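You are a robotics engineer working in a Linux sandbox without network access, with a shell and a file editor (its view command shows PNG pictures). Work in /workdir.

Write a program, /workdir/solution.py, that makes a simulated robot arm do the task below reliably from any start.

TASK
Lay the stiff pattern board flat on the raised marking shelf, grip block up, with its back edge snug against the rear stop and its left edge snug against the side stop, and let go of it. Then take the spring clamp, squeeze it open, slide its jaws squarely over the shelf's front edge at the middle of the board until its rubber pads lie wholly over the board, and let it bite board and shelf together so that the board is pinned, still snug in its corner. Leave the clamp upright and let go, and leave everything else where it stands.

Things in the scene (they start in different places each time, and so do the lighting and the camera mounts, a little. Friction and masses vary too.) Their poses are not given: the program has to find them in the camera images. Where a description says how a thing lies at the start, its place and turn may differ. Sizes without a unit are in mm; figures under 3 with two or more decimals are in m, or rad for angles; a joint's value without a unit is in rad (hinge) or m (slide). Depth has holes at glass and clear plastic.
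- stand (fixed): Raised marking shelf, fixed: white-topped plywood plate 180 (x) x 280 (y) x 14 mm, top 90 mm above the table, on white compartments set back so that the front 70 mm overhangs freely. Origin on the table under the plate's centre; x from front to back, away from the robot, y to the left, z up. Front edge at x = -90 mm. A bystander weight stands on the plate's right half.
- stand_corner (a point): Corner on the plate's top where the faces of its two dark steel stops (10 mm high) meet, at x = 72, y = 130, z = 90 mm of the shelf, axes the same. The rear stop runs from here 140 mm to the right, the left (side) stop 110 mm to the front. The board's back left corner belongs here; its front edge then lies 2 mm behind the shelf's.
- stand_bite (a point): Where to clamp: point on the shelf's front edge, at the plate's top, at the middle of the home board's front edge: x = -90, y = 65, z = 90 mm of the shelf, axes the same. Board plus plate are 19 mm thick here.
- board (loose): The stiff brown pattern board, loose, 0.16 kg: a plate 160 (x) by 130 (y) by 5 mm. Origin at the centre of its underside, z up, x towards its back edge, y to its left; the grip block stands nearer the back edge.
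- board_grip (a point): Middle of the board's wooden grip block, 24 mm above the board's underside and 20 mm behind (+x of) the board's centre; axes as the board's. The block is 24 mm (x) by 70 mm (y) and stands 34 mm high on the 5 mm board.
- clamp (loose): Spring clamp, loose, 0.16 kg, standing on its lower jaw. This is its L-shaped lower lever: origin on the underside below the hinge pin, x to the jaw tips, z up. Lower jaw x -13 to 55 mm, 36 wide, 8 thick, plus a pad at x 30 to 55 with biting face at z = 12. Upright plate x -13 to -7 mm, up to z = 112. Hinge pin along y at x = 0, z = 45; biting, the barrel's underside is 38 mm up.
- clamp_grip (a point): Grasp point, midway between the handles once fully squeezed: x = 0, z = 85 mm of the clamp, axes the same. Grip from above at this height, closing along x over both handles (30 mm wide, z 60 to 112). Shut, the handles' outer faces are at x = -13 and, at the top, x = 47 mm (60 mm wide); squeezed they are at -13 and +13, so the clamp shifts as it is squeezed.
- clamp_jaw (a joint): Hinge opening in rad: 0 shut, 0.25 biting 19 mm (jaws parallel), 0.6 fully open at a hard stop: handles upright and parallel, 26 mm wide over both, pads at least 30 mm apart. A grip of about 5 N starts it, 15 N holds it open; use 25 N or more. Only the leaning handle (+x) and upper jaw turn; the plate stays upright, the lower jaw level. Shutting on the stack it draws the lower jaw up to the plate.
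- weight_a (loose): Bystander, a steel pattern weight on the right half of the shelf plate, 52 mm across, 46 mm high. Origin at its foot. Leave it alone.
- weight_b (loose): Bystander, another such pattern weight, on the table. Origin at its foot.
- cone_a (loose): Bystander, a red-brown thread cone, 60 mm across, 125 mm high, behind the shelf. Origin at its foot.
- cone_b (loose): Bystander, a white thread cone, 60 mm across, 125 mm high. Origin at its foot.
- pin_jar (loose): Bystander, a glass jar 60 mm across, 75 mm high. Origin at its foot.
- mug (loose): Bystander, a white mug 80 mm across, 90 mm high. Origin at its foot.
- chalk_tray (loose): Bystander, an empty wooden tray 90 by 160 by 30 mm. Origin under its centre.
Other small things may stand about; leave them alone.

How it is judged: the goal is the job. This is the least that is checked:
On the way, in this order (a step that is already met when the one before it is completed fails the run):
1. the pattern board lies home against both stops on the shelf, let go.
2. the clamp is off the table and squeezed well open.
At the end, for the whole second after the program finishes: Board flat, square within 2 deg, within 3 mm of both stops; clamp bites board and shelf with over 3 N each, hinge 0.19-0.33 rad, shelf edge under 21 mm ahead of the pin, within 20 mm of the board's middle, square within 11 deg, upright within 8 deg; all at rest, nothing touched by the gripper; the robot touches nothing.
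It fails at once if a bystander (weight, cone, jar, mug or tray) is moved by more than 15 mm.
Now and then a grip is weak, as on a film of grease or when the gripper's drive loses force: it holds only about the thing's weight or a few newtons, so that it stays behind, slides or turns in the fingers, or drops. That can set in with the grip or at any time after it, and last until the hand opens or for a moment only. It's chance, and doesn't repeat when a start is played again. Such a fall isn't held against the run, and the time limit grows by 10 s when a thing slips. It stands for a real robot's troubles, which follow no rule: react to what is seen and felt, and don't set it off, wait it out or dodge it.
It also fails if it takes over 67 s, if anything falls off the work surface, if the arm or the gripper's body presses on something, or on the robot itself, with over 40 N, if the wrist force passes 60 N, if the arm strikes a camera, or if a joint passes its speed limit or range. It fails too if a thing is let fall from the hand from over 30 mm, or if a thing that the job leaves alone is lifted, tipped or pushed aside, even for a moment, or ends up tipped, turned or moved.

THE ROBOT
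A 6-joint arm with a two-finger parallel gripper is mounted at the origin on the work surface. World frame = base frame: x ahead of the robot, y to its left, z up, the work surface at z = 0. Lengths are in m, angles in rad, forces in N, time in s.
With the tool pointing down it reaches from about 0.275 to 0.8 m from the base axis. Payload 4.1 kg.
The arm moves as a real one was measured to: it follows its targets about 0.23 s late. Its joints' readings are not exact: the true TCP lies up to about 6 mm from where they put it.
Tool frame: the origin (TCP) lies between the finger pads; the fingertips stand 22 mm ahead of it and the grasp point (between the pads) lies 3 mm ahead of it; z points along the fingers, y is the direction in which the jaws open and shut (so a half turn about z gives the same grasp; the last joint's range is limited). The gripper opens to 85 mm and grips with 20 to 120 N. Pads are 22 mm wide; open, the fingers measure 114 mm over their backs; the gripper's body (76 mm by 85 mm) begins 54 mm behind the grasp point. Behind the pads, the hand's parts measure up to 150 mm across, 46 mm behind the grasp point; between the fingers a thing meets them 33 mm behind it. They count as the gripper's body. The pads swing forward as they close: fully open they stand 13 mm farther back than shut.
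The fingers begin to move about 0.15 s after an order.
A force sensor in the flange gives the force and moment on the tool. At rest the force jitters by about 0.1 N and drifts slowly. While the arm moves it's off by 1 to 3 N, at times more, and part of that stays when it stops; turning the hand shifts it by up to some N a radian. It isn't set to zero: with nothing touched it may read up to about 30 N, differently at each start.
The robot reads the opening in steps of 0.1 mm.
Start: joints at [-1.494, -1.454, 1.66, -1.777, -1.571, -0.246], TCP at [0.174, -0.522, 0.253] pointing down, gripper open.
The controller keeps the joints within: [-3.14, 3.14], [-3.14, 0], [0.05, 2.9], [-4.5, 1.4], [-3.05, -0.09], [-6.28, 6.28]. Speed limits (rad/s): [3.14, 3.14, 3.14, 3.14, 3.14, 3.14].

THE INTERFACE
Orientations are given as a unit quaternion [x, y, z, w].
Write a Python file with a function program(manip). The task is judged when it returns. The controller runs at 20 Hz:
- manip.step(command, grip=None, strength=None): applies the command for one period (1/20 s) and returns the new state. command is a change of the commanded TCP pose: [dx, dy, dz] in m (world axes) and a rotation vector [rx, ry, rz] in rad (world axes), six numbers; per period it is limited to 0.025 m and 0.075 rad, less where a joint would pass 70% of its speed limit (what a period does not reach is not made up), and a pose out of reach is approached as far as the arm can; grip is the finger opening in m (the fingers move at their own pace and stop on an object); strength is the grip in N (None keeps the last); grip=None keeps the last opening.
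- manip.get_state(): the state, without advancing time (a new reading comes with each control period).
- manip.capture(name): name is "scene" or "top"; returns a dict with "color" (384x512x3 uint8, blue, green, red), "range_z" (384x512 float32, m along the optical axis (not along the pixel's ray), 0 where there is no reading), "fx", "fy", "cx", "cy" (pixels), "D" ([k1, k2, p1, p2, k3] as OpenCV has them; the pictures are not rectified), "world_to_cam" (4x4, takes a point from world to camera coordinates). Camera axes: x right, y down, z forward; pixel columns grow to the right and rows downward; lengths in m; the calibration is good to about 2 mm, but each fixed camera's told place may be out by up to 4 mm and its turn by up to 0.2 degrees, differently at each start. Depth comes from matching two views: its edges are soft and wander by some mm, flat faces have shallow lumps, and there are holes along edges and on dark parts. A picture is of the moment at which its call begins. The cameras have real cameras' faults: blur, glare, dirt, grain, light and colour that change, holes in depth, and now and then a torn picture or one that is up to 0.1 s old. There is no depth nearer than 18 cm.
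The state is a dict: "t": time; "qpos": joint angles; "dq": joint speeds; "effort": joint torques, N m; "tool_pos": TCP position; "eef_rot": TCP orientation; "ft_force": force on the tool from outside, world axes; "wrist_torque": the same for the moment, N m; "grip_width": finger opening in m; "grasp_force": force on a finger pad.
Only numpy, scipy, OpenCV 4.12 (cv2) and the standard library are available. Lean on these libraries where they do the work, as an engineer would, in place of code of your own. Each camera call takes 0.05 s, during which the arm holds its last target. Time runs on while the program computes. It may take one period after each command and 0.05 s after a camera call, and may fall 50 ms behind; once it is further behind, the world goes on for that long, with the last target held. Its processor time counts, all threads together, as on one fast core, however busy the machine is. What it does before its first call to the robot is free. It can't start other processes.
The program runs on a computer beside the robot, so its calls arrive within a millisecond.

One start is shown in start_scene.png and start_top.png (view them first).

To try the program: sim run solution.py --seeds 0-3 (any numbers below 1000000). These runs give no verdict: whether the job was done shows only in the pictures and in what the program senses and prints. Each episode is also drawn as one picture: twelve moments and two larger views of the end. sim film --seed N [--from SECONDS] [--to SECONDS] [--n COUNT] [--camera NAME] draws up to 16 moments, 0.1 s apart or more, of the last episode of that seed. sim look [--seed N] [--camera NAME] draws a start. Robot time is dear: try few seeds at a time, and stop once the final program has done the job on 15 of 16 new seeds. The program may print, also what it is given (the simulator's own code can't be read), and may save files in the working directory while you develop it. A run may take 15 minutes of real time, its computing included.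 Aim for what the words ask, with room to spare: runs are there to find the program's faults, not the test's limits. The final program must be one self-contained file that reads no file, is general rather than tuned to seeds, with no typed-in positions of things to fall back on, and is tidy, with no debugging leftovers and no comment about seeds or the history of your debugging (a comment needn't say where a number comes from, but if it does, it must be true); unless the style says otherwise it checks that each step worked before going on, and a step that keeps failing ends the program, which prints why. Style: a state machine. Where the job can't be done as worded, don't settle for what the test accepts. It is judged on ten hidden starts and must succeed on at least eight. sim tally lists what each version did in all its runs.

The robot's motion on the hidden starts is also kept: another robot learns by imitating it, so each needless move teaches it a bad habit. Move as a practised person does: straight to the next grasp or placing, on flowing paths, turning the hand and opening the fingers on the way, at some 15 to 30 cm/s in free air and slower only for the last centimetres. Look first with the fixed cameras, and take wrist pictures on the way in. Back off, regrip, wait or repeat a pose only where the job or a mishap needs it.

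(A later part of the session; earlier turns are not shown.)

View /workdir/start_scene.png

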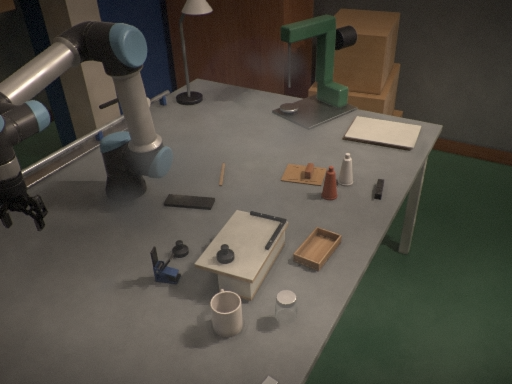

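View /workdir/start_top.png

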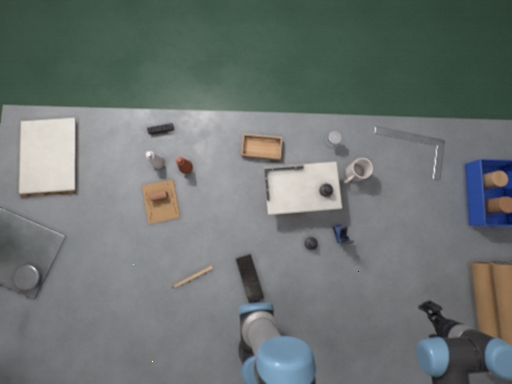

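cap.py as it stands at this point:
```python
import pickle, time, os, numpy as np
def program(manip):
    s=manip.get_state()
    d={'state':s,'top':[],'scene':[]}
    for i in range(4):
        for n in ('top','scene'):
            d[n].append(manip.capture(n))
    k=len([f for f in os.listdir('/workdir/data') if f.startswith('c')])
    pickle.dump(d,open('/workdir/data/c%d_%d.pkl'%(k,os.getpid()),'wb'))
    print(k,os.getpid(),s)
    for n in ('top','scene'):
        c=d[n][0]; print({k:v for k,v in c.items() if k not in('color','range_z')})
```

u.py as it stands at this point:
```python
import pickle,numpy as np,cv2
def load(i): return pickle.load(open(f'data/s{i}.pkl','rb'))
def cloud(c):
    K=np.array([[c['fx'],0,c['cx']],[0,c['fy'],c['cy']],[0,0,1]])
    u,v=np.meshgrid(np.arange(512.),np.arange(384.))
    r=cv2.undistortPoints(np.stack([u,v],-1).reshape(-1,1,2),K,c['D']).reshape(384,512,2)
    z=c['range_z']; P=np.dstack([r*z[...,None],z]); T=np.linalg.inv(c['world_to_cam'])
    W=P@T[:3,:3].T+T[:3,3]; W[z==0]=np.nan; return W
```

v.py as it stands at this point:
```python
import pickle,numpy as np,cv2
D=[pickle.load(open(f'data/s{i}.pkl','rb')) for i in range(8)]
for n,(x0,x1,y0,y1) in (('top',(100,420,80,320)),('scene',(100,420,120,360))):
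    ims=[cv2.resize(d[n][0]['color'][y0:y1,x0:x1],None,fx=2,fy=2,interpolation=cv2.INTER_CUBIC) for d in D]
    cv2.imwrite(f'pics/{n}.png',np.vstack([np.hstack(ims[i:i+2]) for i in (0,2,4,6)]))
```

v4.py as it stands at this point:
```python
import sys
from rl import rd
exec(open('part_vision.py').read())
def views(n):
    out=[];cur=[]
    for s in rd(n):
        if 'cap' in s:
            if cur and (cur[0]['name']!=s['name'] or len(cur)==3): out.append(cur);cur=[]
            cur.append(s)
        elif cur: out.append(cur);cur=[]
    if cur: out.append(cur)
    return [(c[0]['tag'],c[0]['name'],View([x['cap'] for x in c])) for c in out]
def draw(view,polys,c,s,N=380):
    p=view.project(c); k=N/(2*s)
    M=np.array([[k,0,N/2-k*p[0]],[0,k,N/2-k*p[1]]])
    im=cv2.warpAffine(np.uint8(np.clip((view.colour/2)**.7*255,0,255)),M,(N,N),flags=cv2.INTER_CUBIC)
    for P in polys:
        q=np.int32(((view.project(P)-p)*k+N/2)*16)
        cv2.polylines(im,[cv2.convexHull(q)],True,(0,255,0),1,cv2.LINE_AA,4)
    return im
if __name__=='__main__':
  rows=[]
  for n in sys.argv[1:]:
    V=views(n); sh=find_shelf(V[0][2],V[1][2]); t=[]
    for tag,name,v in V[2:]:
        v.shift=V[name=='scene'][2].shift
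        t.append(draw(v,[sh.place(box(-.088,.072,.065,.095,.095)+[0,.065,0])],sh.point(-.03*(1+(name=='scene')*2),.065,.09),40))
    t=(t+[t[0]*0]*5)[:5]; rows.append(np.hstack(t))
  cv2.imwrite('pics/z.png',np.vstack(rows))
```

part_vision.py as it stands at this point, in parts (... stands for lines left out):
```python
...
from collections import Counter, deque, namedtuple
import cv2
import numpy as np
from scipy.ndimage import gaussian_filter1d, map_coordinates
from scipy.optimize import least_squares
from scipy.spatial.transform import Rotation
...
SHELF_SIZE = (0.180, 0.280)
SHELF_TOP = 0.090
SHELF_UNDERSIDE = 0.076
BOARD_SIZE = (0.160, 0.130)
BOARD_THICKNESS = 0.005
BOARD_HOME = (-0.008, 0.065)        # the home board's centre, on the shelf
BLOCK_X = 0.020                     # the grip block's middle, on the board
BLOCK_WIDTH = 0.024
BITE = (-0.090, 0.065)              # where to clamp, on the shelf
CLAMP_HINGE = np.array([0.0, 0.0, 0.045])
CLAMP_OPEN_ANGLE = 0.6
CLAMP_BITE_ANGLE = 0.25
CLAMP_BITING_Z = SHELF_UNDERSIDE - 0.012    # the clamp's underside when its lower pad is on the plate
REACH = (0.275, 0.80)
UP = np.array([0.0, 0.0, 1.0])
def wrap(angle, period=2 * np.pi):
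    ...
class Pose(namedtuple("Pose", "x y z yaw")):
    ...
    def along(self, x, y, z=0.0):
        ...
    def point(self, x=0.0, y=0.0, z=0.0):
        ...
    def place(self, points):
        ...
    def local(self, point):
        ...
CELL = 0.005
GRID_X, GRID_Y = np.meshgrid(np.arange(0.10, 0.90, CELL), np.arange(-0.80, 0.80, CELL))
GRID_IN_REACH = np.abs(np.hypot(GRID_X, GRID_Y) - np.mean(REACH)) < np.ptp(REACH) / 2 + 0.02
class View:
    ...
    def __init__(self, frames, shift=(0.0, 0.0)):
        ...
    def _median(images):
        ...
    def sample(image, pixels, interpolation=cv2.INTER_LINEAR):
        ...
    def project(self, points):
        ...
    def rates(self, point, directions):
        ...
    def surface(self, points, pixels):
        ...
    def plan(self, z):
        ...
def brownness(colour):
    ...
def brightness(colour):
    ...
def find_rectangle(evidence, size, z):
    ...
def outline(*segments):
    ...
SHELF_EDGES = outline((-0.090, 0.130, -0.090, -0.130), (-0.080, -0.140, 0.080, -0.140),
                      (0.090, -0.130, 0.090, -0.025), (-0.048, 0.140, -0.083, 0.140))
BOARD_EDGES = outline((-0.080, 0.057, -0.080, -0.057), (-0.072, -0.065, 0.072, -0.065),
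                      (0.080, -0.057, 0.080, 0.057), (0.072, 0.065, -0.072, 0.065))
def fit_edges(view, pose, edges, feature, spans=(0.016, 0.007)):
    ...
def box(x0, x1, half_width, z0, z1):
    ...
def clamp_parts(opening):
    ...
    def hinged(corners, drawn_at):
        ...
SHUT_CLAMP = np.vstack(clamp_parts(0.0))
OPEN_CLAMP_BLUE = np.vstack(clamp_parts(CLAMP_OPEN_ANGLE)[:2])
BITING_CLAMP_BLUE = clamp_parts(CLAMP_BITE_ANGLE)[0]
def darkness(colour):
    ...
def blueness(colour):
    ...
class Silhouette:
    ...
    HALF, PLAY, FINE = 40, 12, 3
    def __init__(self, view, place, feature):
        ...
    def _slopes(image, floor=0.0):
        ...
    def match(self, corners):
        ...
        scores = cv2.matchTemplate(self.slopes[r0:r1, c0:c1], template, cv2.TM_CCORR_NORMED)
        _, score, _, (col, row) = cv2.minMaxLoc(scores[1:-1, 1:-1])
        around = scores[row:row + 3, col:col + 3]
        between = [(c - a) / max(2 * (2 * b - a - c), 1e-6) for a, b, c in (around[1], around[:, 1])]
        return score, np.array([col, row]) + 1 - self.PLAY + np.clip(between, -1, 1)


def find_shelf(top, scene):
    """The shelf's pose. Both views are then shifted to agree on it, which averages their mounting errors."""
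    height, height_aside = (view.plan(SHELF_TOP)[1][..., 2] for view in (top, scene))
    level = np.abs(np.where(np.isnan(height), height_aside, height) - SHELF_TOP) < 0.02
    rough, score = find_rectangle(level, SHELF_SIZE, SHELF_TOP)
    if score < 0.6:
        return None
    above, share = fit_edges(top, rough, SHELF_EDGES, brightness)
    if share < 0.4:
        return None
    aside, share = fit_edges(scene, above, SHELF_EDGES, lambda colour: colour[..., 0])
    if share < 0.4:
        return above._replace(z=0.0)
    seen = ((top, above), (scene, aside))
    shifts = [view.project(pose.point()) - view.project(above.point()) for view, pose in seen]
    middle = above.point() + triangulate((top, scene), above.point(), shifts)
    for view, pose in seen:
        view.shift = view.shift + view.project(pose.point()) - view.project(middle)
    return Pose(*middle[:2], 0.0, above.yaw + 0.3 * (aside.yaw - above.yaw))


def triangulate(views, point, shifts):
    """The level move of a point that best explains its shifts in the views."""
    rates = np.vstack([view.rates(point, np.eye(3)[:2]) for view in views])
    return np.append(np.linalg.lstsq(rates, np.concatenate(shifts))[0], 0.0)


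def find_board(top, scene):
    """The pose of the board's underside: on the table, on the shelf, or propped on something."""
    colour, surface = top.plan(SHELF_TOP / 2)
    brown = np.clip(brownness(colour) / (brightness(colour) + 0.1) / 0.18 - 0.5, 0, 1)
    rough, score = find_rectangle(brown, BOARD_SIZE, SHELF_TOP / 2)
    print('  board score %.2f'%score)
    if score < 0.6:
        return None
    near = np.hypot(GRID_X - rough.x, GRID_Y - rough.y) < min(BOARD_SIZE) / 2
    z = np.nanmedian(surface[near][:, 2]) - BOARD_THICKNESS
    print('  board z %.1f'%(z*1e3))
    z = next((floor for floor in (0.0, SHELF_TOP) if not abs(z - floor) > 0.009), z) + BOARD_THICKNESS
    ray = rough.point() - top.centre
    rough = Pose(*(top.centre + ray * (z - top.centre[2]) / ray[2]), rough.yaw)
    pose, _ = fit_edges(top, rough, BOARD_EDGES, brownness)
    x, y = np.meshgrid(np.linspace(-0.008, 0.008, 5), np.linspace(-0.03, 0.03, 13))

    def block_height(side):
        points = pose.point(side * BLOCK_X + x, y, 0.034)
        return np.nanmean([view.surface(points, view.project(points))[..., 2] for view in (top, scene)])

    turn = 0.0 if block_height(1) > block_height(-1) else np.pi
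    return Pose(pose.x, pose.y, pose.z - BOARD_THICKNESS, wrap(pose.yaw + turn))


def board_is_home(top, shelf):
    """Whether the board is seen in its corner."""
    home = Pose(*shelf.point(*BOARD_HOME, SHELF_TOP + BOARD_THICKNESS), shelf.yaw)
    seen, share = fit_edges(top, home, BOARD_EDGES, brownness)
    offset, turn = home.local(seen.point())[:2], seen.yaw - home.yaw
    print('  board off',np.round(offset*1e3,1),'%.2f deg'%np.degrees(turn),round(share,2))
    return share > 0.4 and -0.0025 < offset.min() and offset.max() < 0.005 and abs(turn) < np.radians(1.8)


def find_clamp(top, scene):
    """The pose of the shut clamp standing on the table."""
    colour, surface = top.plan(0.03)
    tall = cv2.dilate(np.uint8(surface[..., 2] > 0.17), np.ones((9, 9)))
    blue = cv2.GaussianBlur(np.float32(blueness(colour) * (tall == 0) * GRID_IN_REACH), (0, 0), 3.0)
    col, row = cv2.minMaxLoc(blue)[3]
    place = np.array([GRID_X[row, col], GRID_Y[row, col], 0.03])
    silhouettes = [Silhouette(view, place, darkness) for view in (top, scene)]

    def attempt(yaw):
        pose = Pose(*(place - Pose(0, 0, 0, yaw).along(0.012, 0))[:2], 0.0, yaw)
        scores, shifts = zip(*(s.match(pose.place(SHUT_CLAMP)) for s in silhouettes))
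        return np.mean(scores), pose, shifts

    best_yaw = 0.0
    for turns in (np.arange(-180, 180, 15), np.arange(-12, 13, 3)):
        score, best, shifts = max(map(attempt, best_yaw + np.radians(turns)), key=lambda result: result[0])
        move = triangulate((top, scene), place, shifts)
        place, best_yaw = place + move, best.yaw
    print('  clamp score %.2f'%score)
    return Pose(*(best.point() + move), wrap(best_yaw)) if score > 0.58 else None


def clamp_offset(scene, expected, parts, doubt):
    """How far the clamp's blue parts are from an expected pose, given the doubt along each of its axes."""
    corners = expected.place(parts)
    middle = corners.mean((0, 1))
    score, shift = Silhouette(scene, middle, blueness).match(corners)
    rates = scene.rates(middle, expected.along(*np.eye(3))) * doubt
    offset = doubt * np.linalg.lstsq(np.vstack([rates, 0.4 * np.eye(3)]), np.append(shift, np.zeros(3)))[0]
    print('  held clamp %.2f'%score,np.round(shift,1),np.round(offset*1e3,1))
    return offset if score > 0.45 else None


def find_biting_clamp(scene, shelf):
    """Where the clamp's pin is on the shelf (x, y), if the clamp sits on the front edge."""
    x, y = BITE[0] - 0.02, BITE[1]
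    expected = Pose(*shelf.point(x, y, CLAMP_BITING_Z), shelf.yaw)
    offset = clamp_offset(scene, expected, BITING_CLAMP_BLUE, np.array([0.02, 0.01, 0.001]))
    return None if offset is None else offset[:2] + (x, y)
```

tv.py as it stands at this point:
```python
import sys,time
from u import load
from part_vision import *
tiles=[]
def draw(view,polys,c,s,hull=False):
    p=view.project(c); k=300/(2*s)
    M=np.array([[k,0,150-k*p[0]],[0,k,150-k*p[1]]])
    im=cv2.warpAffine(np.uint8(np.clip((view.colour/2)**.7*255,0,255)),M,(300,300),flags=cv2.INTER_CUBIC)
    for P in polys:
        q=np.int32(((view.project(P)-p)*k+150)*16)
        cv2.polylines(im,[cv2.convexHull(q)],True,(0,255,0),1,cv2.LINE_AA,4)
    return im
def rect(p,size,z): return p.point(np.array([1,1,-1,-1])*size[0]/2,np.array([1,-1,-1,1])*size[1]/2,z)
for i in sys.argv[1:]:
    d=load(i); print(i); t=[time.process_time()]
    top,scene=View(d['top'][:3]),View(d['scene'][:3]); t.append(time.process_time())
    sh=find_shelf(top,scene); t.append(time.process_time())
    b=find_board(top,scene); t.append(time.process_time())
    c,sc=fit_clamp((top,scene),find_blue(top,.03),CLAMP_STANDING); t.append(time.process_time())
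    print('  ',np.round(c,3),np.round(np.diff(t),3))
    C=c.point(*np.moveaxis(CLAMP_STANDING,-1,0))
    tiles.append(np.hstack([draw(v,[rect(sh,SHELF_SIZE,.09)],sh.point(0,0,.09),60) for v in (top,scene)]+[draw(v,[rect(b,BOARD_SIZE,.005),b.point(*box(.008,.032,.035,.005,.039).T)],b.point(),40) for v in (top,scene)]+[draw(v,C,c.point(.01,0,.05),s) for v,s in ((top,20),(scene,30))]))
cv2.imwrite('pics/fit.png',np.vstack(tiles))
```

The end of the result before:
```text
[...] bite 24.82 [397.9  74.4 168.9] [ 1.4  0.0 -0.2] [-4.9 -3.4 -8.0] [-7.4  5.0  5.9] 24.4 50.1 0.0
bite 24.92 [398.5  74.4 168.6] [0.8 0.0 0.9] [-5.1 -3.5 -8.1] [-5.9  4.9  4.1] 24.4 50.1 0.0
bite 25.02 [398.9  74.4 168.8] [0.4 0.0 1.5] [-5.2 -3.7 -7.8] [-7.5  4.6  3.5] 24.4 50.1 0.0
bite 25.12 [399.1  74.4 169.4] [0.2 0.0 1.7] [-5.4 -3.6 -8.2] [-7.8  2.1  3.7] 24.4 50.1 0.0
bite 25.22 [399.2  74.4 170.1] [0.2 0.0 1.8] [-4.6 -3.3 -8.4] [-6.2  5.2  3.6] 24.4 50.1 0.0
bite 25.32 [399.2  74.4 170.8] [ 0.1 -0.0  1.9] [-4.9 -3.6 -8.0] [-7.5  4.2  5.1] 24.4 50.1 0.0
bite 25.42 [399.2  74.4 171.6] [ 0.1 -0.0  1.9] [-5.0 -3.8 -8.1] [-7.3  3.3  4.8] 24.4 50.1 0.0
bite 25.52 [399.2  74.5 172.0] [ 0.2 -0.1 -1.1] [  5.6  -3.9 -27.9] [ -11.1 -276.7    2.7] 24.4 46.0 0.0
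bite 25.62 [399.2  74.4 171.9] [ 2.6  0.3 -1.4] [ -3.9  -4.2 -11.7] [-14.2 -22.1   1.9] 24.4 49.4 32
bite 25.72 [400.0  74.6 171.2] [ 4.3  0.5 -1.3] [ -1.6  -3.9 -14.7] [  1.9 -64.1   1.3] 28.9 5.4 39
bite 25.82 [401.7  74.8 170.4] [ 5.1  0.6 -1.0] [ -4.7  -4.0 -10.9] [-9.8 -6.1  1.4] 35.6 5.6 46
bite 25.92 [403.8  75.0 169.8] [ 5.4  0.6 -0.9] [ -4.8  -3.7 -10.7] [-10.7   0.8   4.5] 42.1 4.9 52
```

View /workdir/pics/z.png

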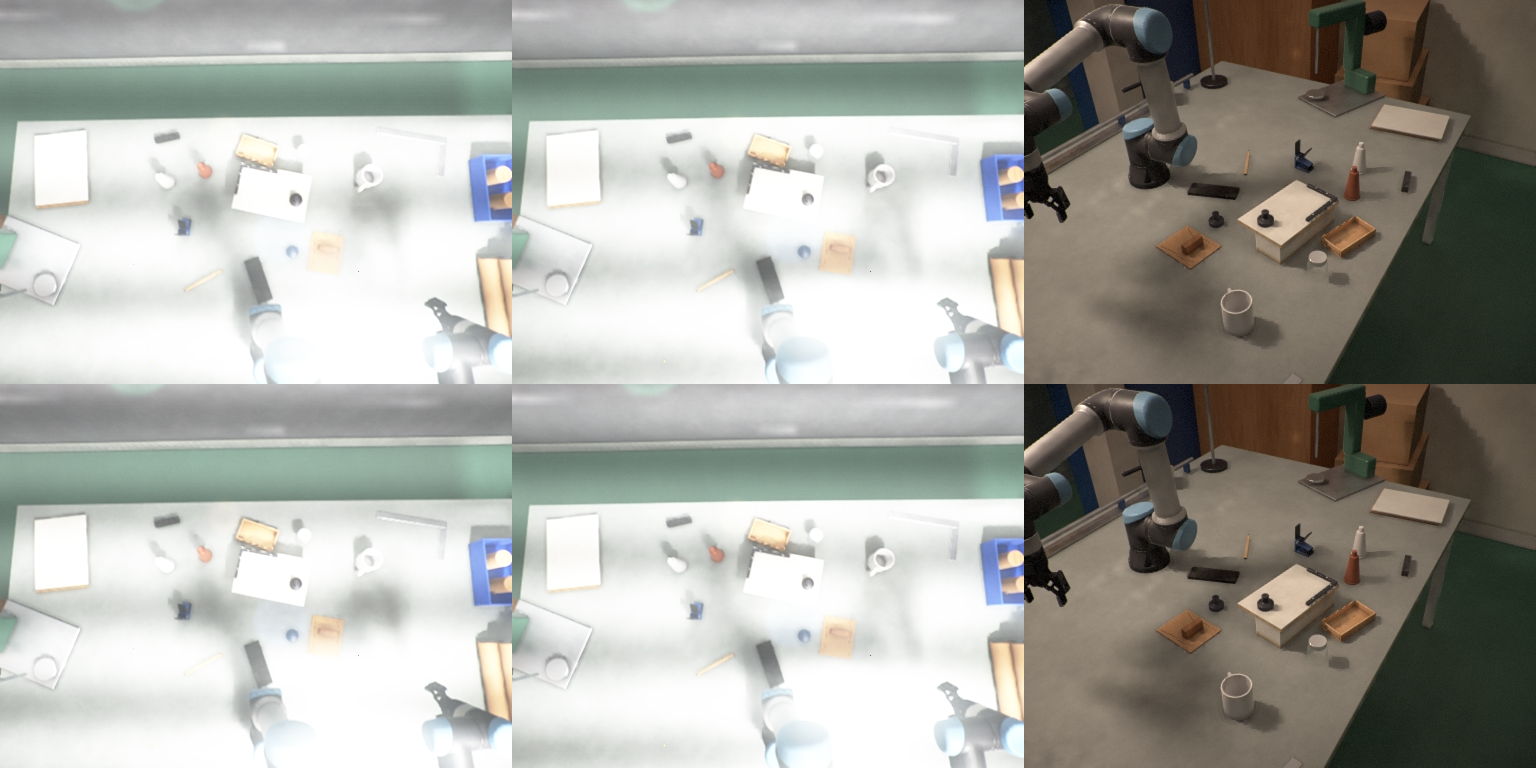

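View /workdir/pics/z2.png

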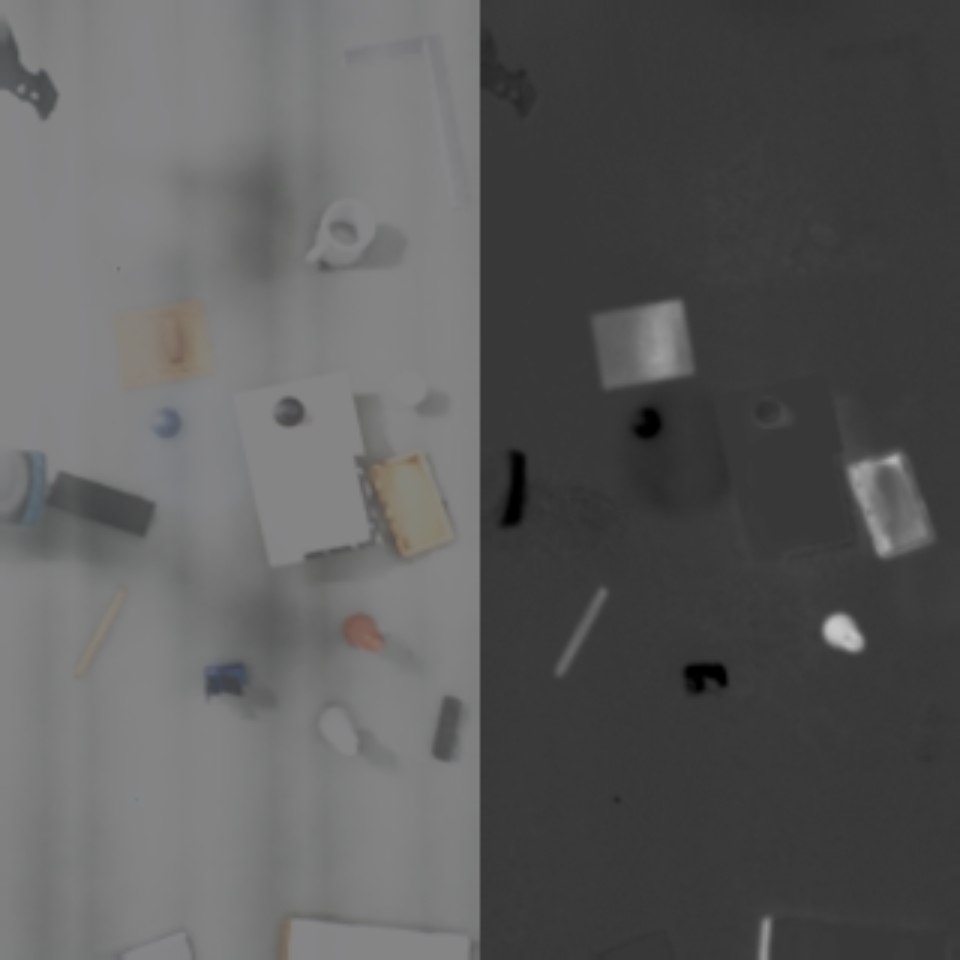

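```bash
cd /workdir; cat > cap.py <<'E'
import pickle, time, os
def program(manip):
    d={n:[manip.capture(n) for _ in range(3)] for n in ('top','scene')}
    f='/workdir/data/c_%d_%d.pkl'%(os.getpid(),time.time()); pickle.dump(d,open(f,'wb')); print('log',f)
E
sim run cap.py --seeds 9-48 | awk '/^seed [0-9]+:/{s=$2;sub(":","",s)} /log \/workdir/{system("mv "$2" data/s"s".pkl")}'
python3 - <<'E'
from u import *
for n,sl in (('top',np.s_[90:330,100:420]),('scene',np.s_[110:350,100:420])):
    ims=[cv2.putText(load(i)[n][0]['color'][sl].copy(),str(i),(3,20),0,.7,(0,0,255),2) for i in range(9,49)]
    cv2.imwrite(f'pics/{n}.png',np.vstack([np.hstack(ims[i:i+5]) for i in range(0,40,5)]))
E
```

View /workdir/pics/top.png

View /workdir/pics/scene.png

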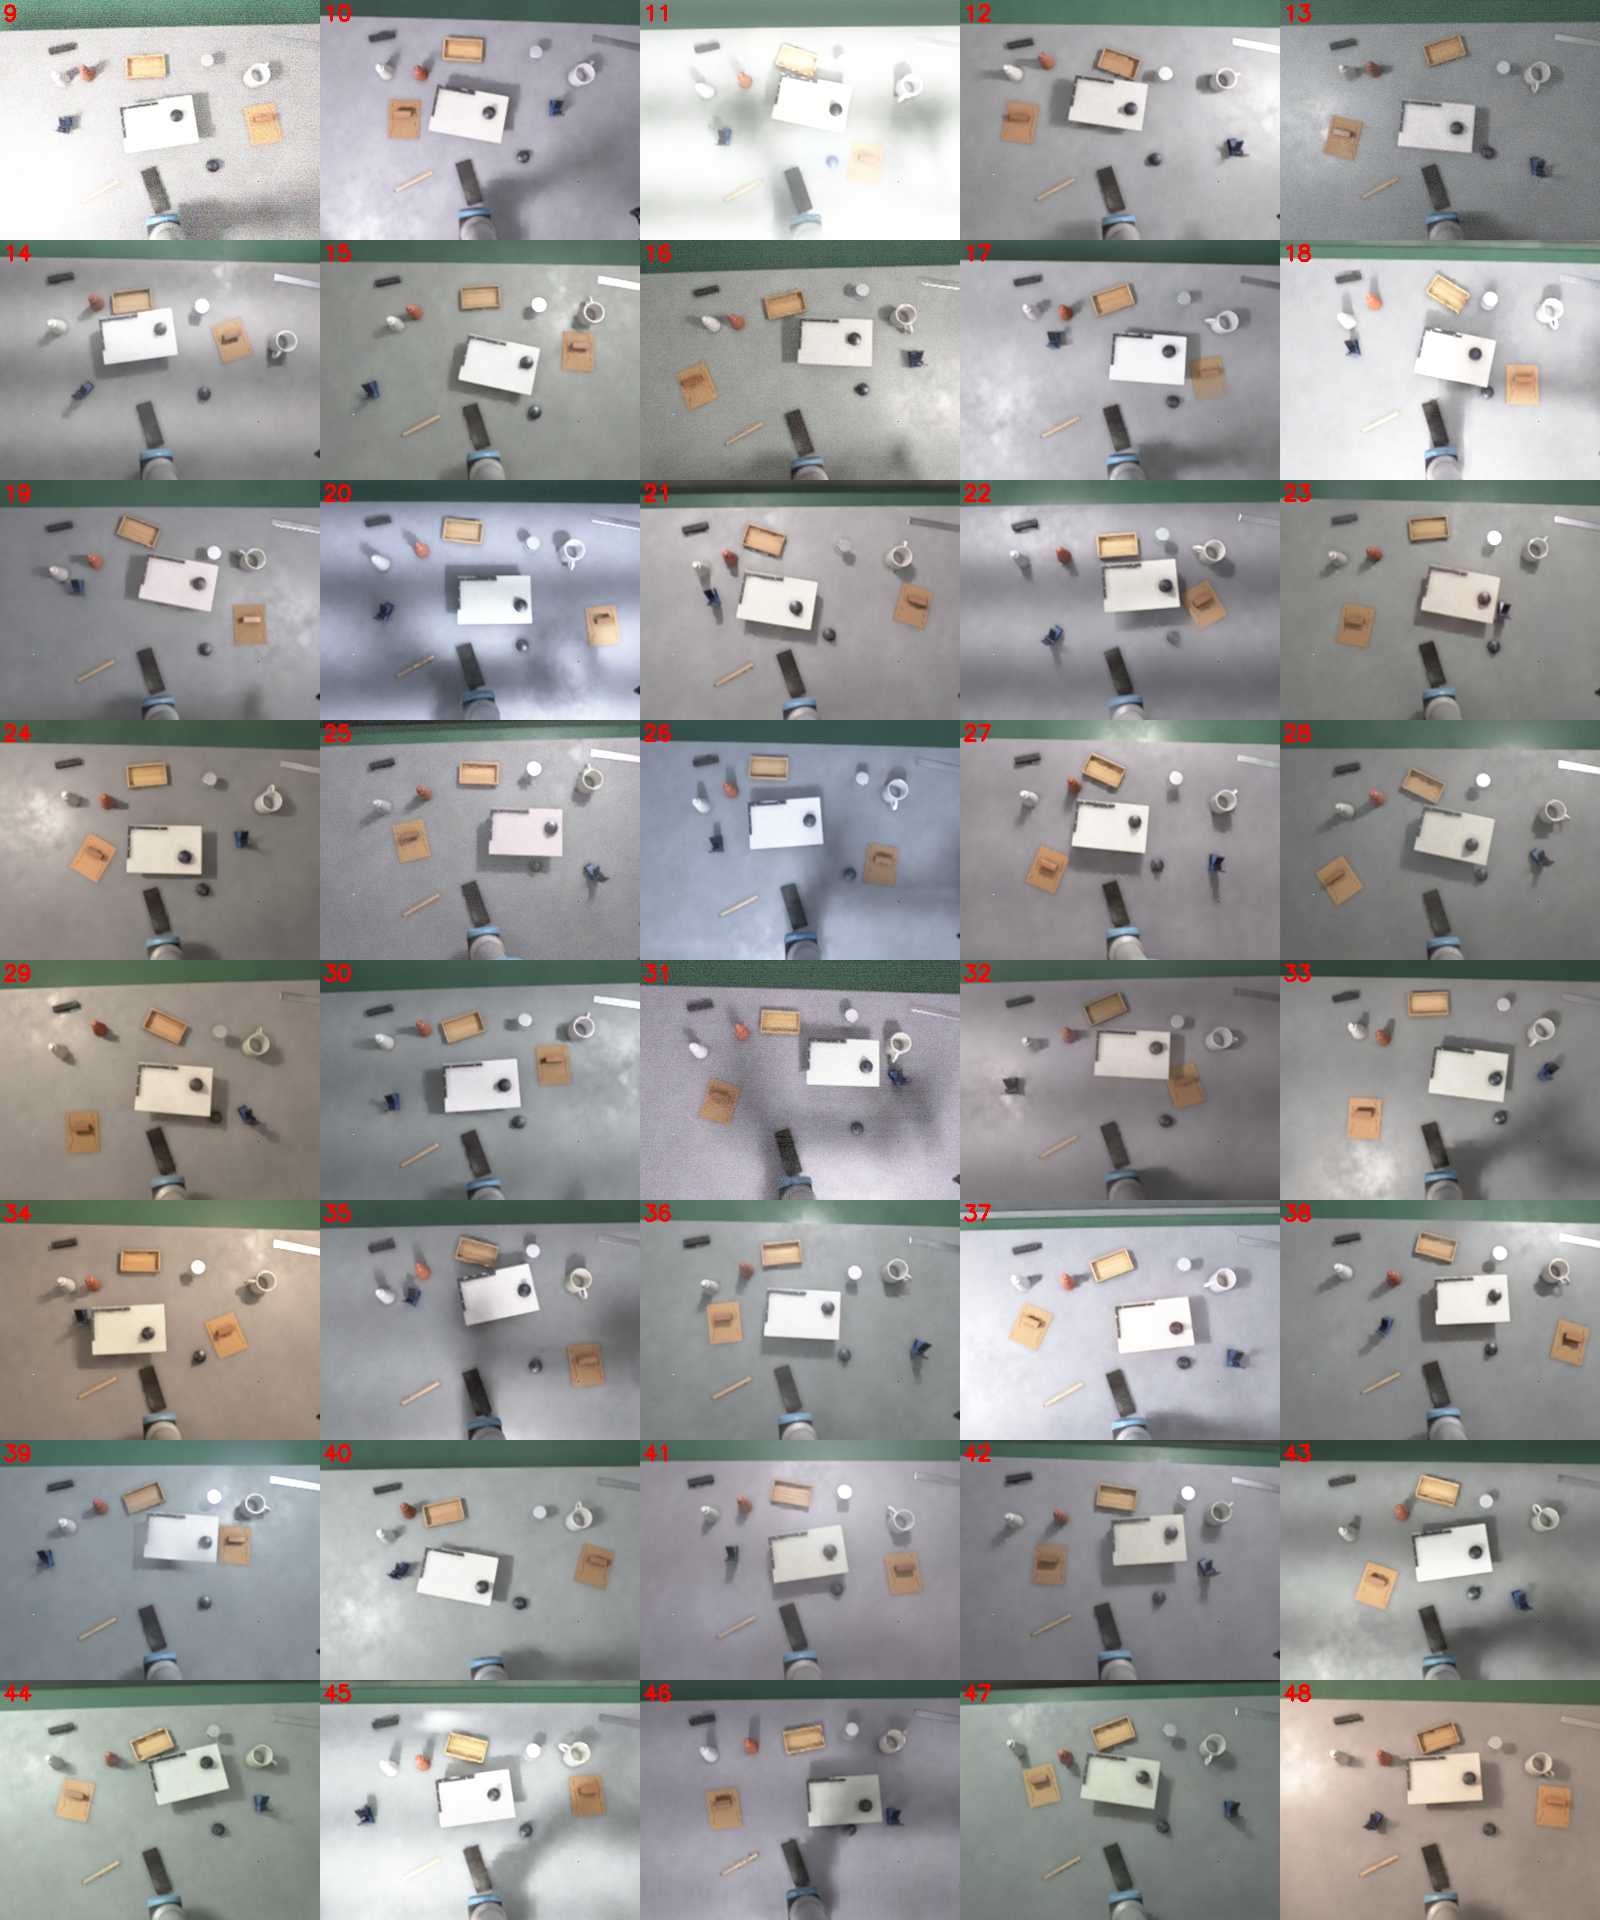

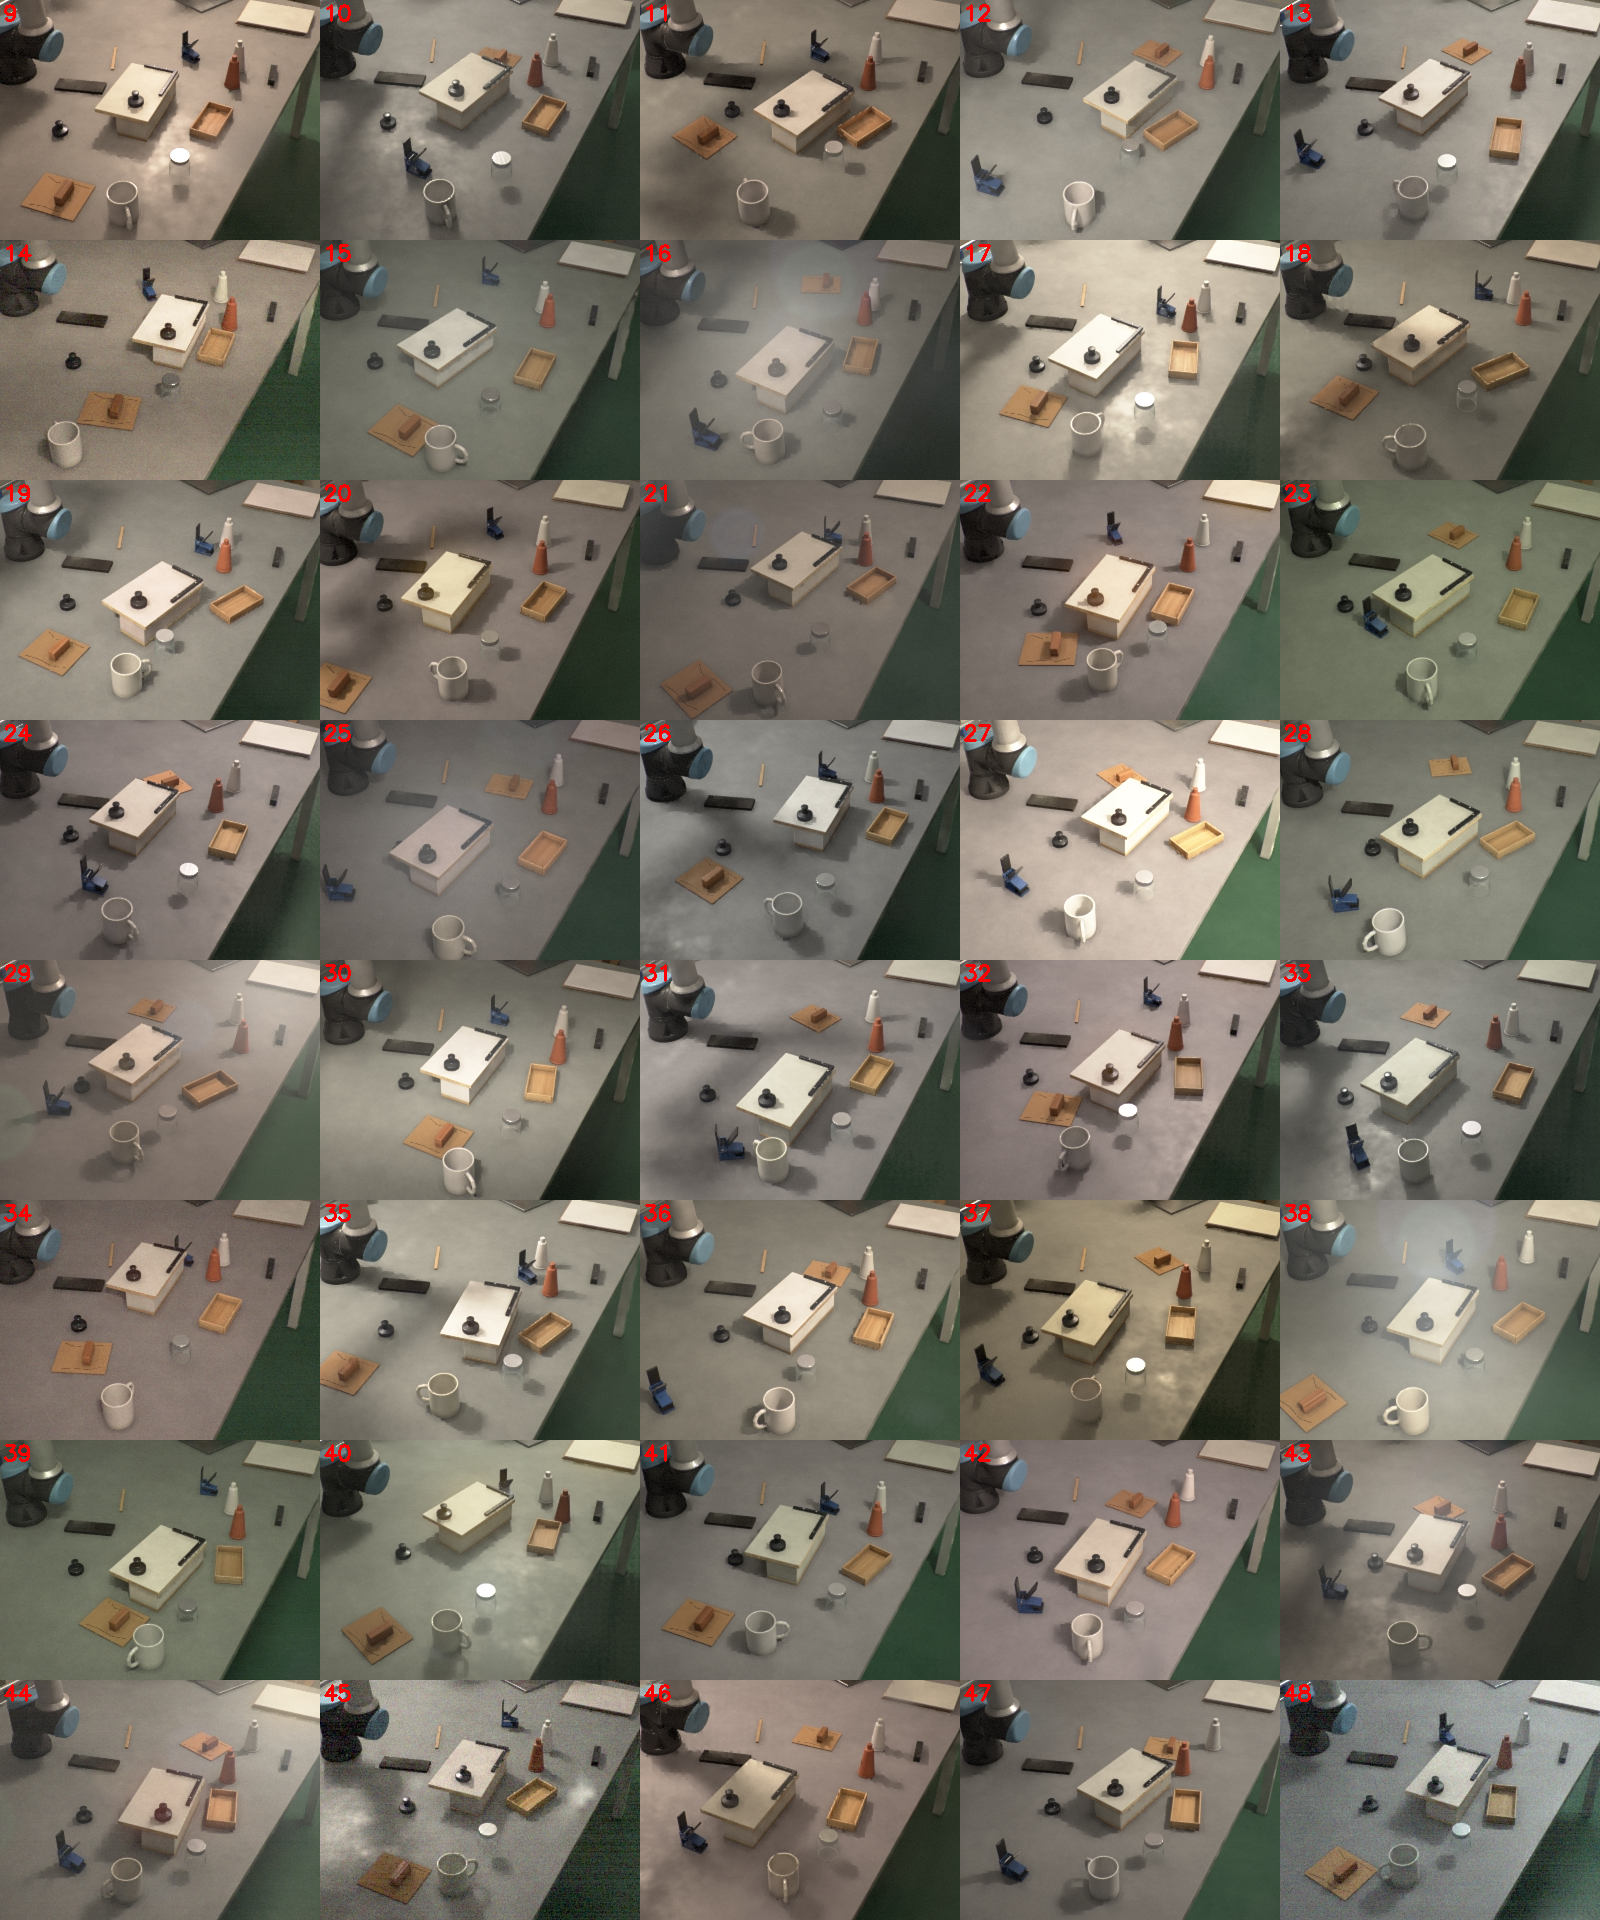

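```bash
cd /workdir; python3 - <<'E'
s=open('part_vision.py').read()
a=s.index("def find_shelf"); b=s.index("def clamp_offset")
s=s[:a]+'''def triangulate(views, point, shifts):
    """The level move of a point that best explains its shifts in the views."""
    rates = np.vstack([view.rates(point, np.eye(3)[:2]) for view in views])
    return np.append(np.linalg.lstsq(rates, np.concatenate(shifts))[0], 0.0)


def find_shelf(top, scene):
    """The shelf's pose. Both views are then shifted to agree on it, which averages their mounting errors."""
    height, height_aside = (view.plan(SHELF_TOP)[1][..., 2] for view in (top, scene))
    level = np.abs(np.where(np.isnan(height), height_aside, height) - SHELF_TOP) < 0.02
    rough, score = find_rectangle(level, SHELF_SIZE, SHELF_TOP)
    if score < 0.6:
        return None
    fits = [(view, *fit_edges(view, rough, SHELF_EDGES, lambda colour: colour[..., 0], (0.02, 0.01, 0.006)))
            for view in (top, scene)]
    print('  shelf %.2f'%score,['%.2f'%f[2] for f in fits],np.round(np.subtract(fits[1][1],fits[0][1])*[1e3,1e3,1,57.3],1))
    fits = [fit for fit in fits if fit[2] > max(0.4, 0.6 * max(share for _, _, share in fits))]
    if not fits:
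        return None
    views, poses, shares = zip(*fits)
    seen = [view.project(pose.point()) for view, pose in zip(views, poses)]
    shifts = [pixel - view.project(rough.point()) for view, pixel in zip(views, seen)]
    middle = rough.point() + triangulate(views, rough.point(), shifts)
    for view, pixel in zip(views, seen):
        view.shift = view.shift + pixel - view.project(middle)
    return Pose(*middle[:2], 0.0, np.average([pose.yaw for pose in poses], weights=np.power(shares, 4)))


def spot_board(view, z):
    """The most board-like brown patch in a view, drawn at height z, and its score."""
    colour, _ = view.plan(z)
    brown = np.float32(brownness(colour) / (brightness(colour) + 0.1))
    brownest = cv2.blur(brown, (20, 20))[GRID_IN_REACH].max()
    return find_rectangle(np.clip(brown / brownest * 3 - 0.5, 0, 1), BOARD_SIZE, z)


def find_board(top, scene):
    """The pose of the board's underside: on the table, on the shelf, or propped on something."""
    for view, z in ((top, SHELF_TOP / 2), (scene, BOARD_THICKNESS)):
        rough, score = spot_board(view, z)
        print('  board score %.2f'%score)
        if score > 0.7:
            break
    else:
        return None
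    plate = rough.point(*np.meshgrid(np.linspace(-0.06, 0.06, 15), np.linspace(-0.05, 0.05, 13)))
    z = np.nanmedian(view.surface(plate, view.project(plate))[..., 2]) - BOARD_THICKNESS
    z = next((floor for floor in (0.0, SHELF_TOP) if not abs(z - floor) > 0.010), z) + BOARD_THICKNESS
    ray = rough.point() - view.centre
    rough = Pose(*(view.centre + ray * (z - view.centre[2]) / ray[2]), rough.yaw)
    pose, share = fit_edges(view, rough, BOARD_EDGES, brownness)
    x, y = np.meshgrid(np.linspace(-0.008, 0.008, 5), np.linspace(-0.03, 0.03, 13))

    def block_height(side):
        points = pose.point(side * BLOCK_X + x, y, 0.034)
        heights = view.surface(points, view.project(points))[..., 2]
        return np.nansum(heights) / max(np.isfinite(heights).sum(), 1)

    print('  board %.2f z %.0f block %.0f %.0f'%(share,z*1e3,block_height(1)*1e3,block_height(-1)*1e3))
    turn = np.pi if block_height(-1) > block_height(1) + 0.005 else 0.0
    return Pose(pose.x, pose.y, pose.z - BOARD_THICKNESS, wrap(pose.yaw + turn))


def board_is_home(top, shelf):
    """Whether the board is seen in its corner."""
    home = Pose(*shelf.point(*BOARD_HOME, SHELF_TOP + BOARD_THICKNESS), shelf.yaw)
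    seen, share = fit_edges(top, home, BOARD_EDGES, brownness)
    offset, turn = home.local(seen.point())[:2], seen.yaw - home.yaw
    print('  board off',np.round(offset*1e3,1),'%.2f deg'%np.degrees(turn),round(share,2))
    return share > 0.4 and -0.0025 < offset.min() and offset.max() < 0.005 and abs(turn) < np.radians(1.8)


def blue_places(views, z=0.03):
    """Low blue things within reach, the bluest first."""
    blue = np.zeros(GRID_X.shape, np.float32)
    for view, weight in zip(views, (1.0, 0.5)):
        colour, surface = view.plan(z)
        near_robot = cv2.dilate(np.uint8(surface[..., 2] > 0.15), np.ones((9, 9)))
        blue += weight * blueness(colour) * (near_robot == 0)
    blue = (cv2.GaussianBlur(blue, (0, 0), 3.0) - cv2.GaussianBlur(blue, (0, 0), 9.0)) * GRID_IN_REACH
    for _ in range(3):
        col, row = cv2.minMaxLoc(blue)[3]
        yield np.array([GRID_X[row, col], GRID_Y[row, col], z])
        cv2.circle(blue, (col, row), 12, 0.0, -1)


def fit_clamp(views, place):
    """The best pose of a shut, standing clamp near a place, and its score in each view."""
    silhouettes = [Silhouette(view, place, darkness) for view in views]

    def attempt(yaw):
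        pose = Pose(*(place - Pose(0, 0, 0, yaw).along(0.012, 0))[:2], 0.0, yaw)
        return pose, *zip(*(s.match(pose.place(SHUT_CLAMP)) for s in silhouettes))

    yaw = 0.0
    for turns in (np.arange(-180, 180, 15), np.arange(-12, 13, 3)):
        pose, scores, shifts = max(map(attempt, yaw + np.radians(turns)), key=lambda result: sum(result[1]))
        move = triangulate(views, place, shifts)
        place, yaw = place + move, pose.yaw
    print('  clamp',np.round(scores,2),np.round(shifts,1).tolist(),round(np.degrees(yaw)))
    return Pose(*(pose.point() + move), wrap(yaw)), scores


def find_clamp(top, scene):
    """The pose of the shut clamp standing on the table. One view will do if the other has it hidden."""
    for place in blue_places((top, scene)):
        pose, scores = fit_clamp((top, scene), place)
        if min(scores) > 0.55:
            return pose
        pose, scores = fit_clamp([(top, scene)[np.argmax(scores)]], place)
        if scores[0] > 0.62:
            return pose
    return None


'''+s[b:]
open('part_vision.py','w').write(s)
E
cat > tv.py <<'E'
import sys,time,io,contextlib
from u import load
from v4 import *
T=[];R={}
for i in range(int(sys.argv[1]),int(sys.argv[2])):
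    d=load(i); f=io.StringIO()
    with contextlib.redirect_stdout(f):
        top,scene=View(d['top'][:3]),View(d['scene'][:3])
        sh=find_shelf(top,scene); b=find_board(top,scene); c=find_clamp(top,scene)
    print(i,f.getvalue().replace('\n','|'))
    R[i]=[x and tuple(x) for x in (sh,b,c)]
    t=[draw(v,c.place(SHUT_CLAMP),c.point(.01,0,.05),s,190) for v,s in ((top,20),(scene,30))] if c else [np.zeros((190,380,3),np.uint8)]
    T.append(cv2.putText(np.hstack(t),str(i),(3,20),0,.7,(0,0,255),2))
T+=[T[0]*0]*(-len(T)%5)
cv2.imwrite('pics/fit.png',np.vstack([np.hstack(T[i:i+5]) for i in range(0,len(T),5)]))
import pickle; pickle.dump(R,open('data/poses.pkl','wb'))
E
OMP_NUM_THREADS=1 python3 tv.py 0 49
```

View /workdir/pics/fit.png

```text
0   shelf 0.92 ['1.00', '1.00'] [-10.2   6.0   0.0  -0.2]|  board score 0.96|  board 1.00 z 5 block 34 3|  clamp [0.7 0.7] [[-0.4, -0.1], [-0.1, 0.5]] -24|
1   shelf 0.90 ['1.00', '0.99'] [  5.9 -10.3   0.0  -0.2]|  board score 1.00|  board 1.00 z 5 block 38 7|  clamp [0.8 0.7] [[-0.1, -0.1], [-0.2, 0.3]] -6|
2   shelf 0.93 ['1.00', '1.00'] [-6.0  4.9  0.0  0.2]|  board score 0.96|  board 1.00 z 5 block 36 5|  clamp [0.7 0.8] [[0.1, 0.5], [0.4, 0.2]] 0|
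3   shelf 0.94 ['1.00', '1.00'] [ 0.5 -0.6  0.0 -0.1]|  board score 0.94|  board 1.00 z 5 block 32 3|  clamp [0.8 0.7] [[-0.0, 0.2], [0.3, 0.0]] 12|
4   shelf 0.92 ['1.00', '0.81'] [-7.2 -0.4  0.0  0.1]|  board score 0.95|  board 1.00 z 5 block 31 5|  clamp [0.7 0.8] [[-0.4, -0.2], [-0.2, 0.1]] 9|
5   shelf 0.92 ['1.00', '1.00'] [-1.3 -4.9  0.0  0.0]|  board score 0.96|  board 1.00 z 5 block 30 6|  clamp [0.7 0.8] [[0.5, -0.0], [0.1, 0.0]] 6|
6   shelf 0.95 ['1.00', '1.00'] [ 1.1  0.8  0.0 -0.2]|  board score 0.94|  board 0.99 z 5 block 32 6|  clamp [0.8 0.8] [[0.1, -0.0], [-0.1, -0.5]] 12|
7   shelf 0.91 ['1.00', '1.00'] [-3.4  5.5  0.0 -0.3]|  board score 0.94|  board 1.00 z 5 block 33 2|  clamp [0.8 0.8] [[-0.5, -0.2], [0.1, 0.5]] -24|
Traceback (most recent call last):
  File "/workdir/tv.py", line 6, in <module>
    d=load(i); f=io.StringIO()
  File "/workdir/u.py", line 2, in load
    def load(i): return pickle.load(open(f'data/s{i}.pkl','rb'))
                                    ~~~~^^^^^^^^^^^^^^^^^^^^^^^
FileNotFoundError: [Errno 2] No such file or directory: 'data/s8.pkl'
```

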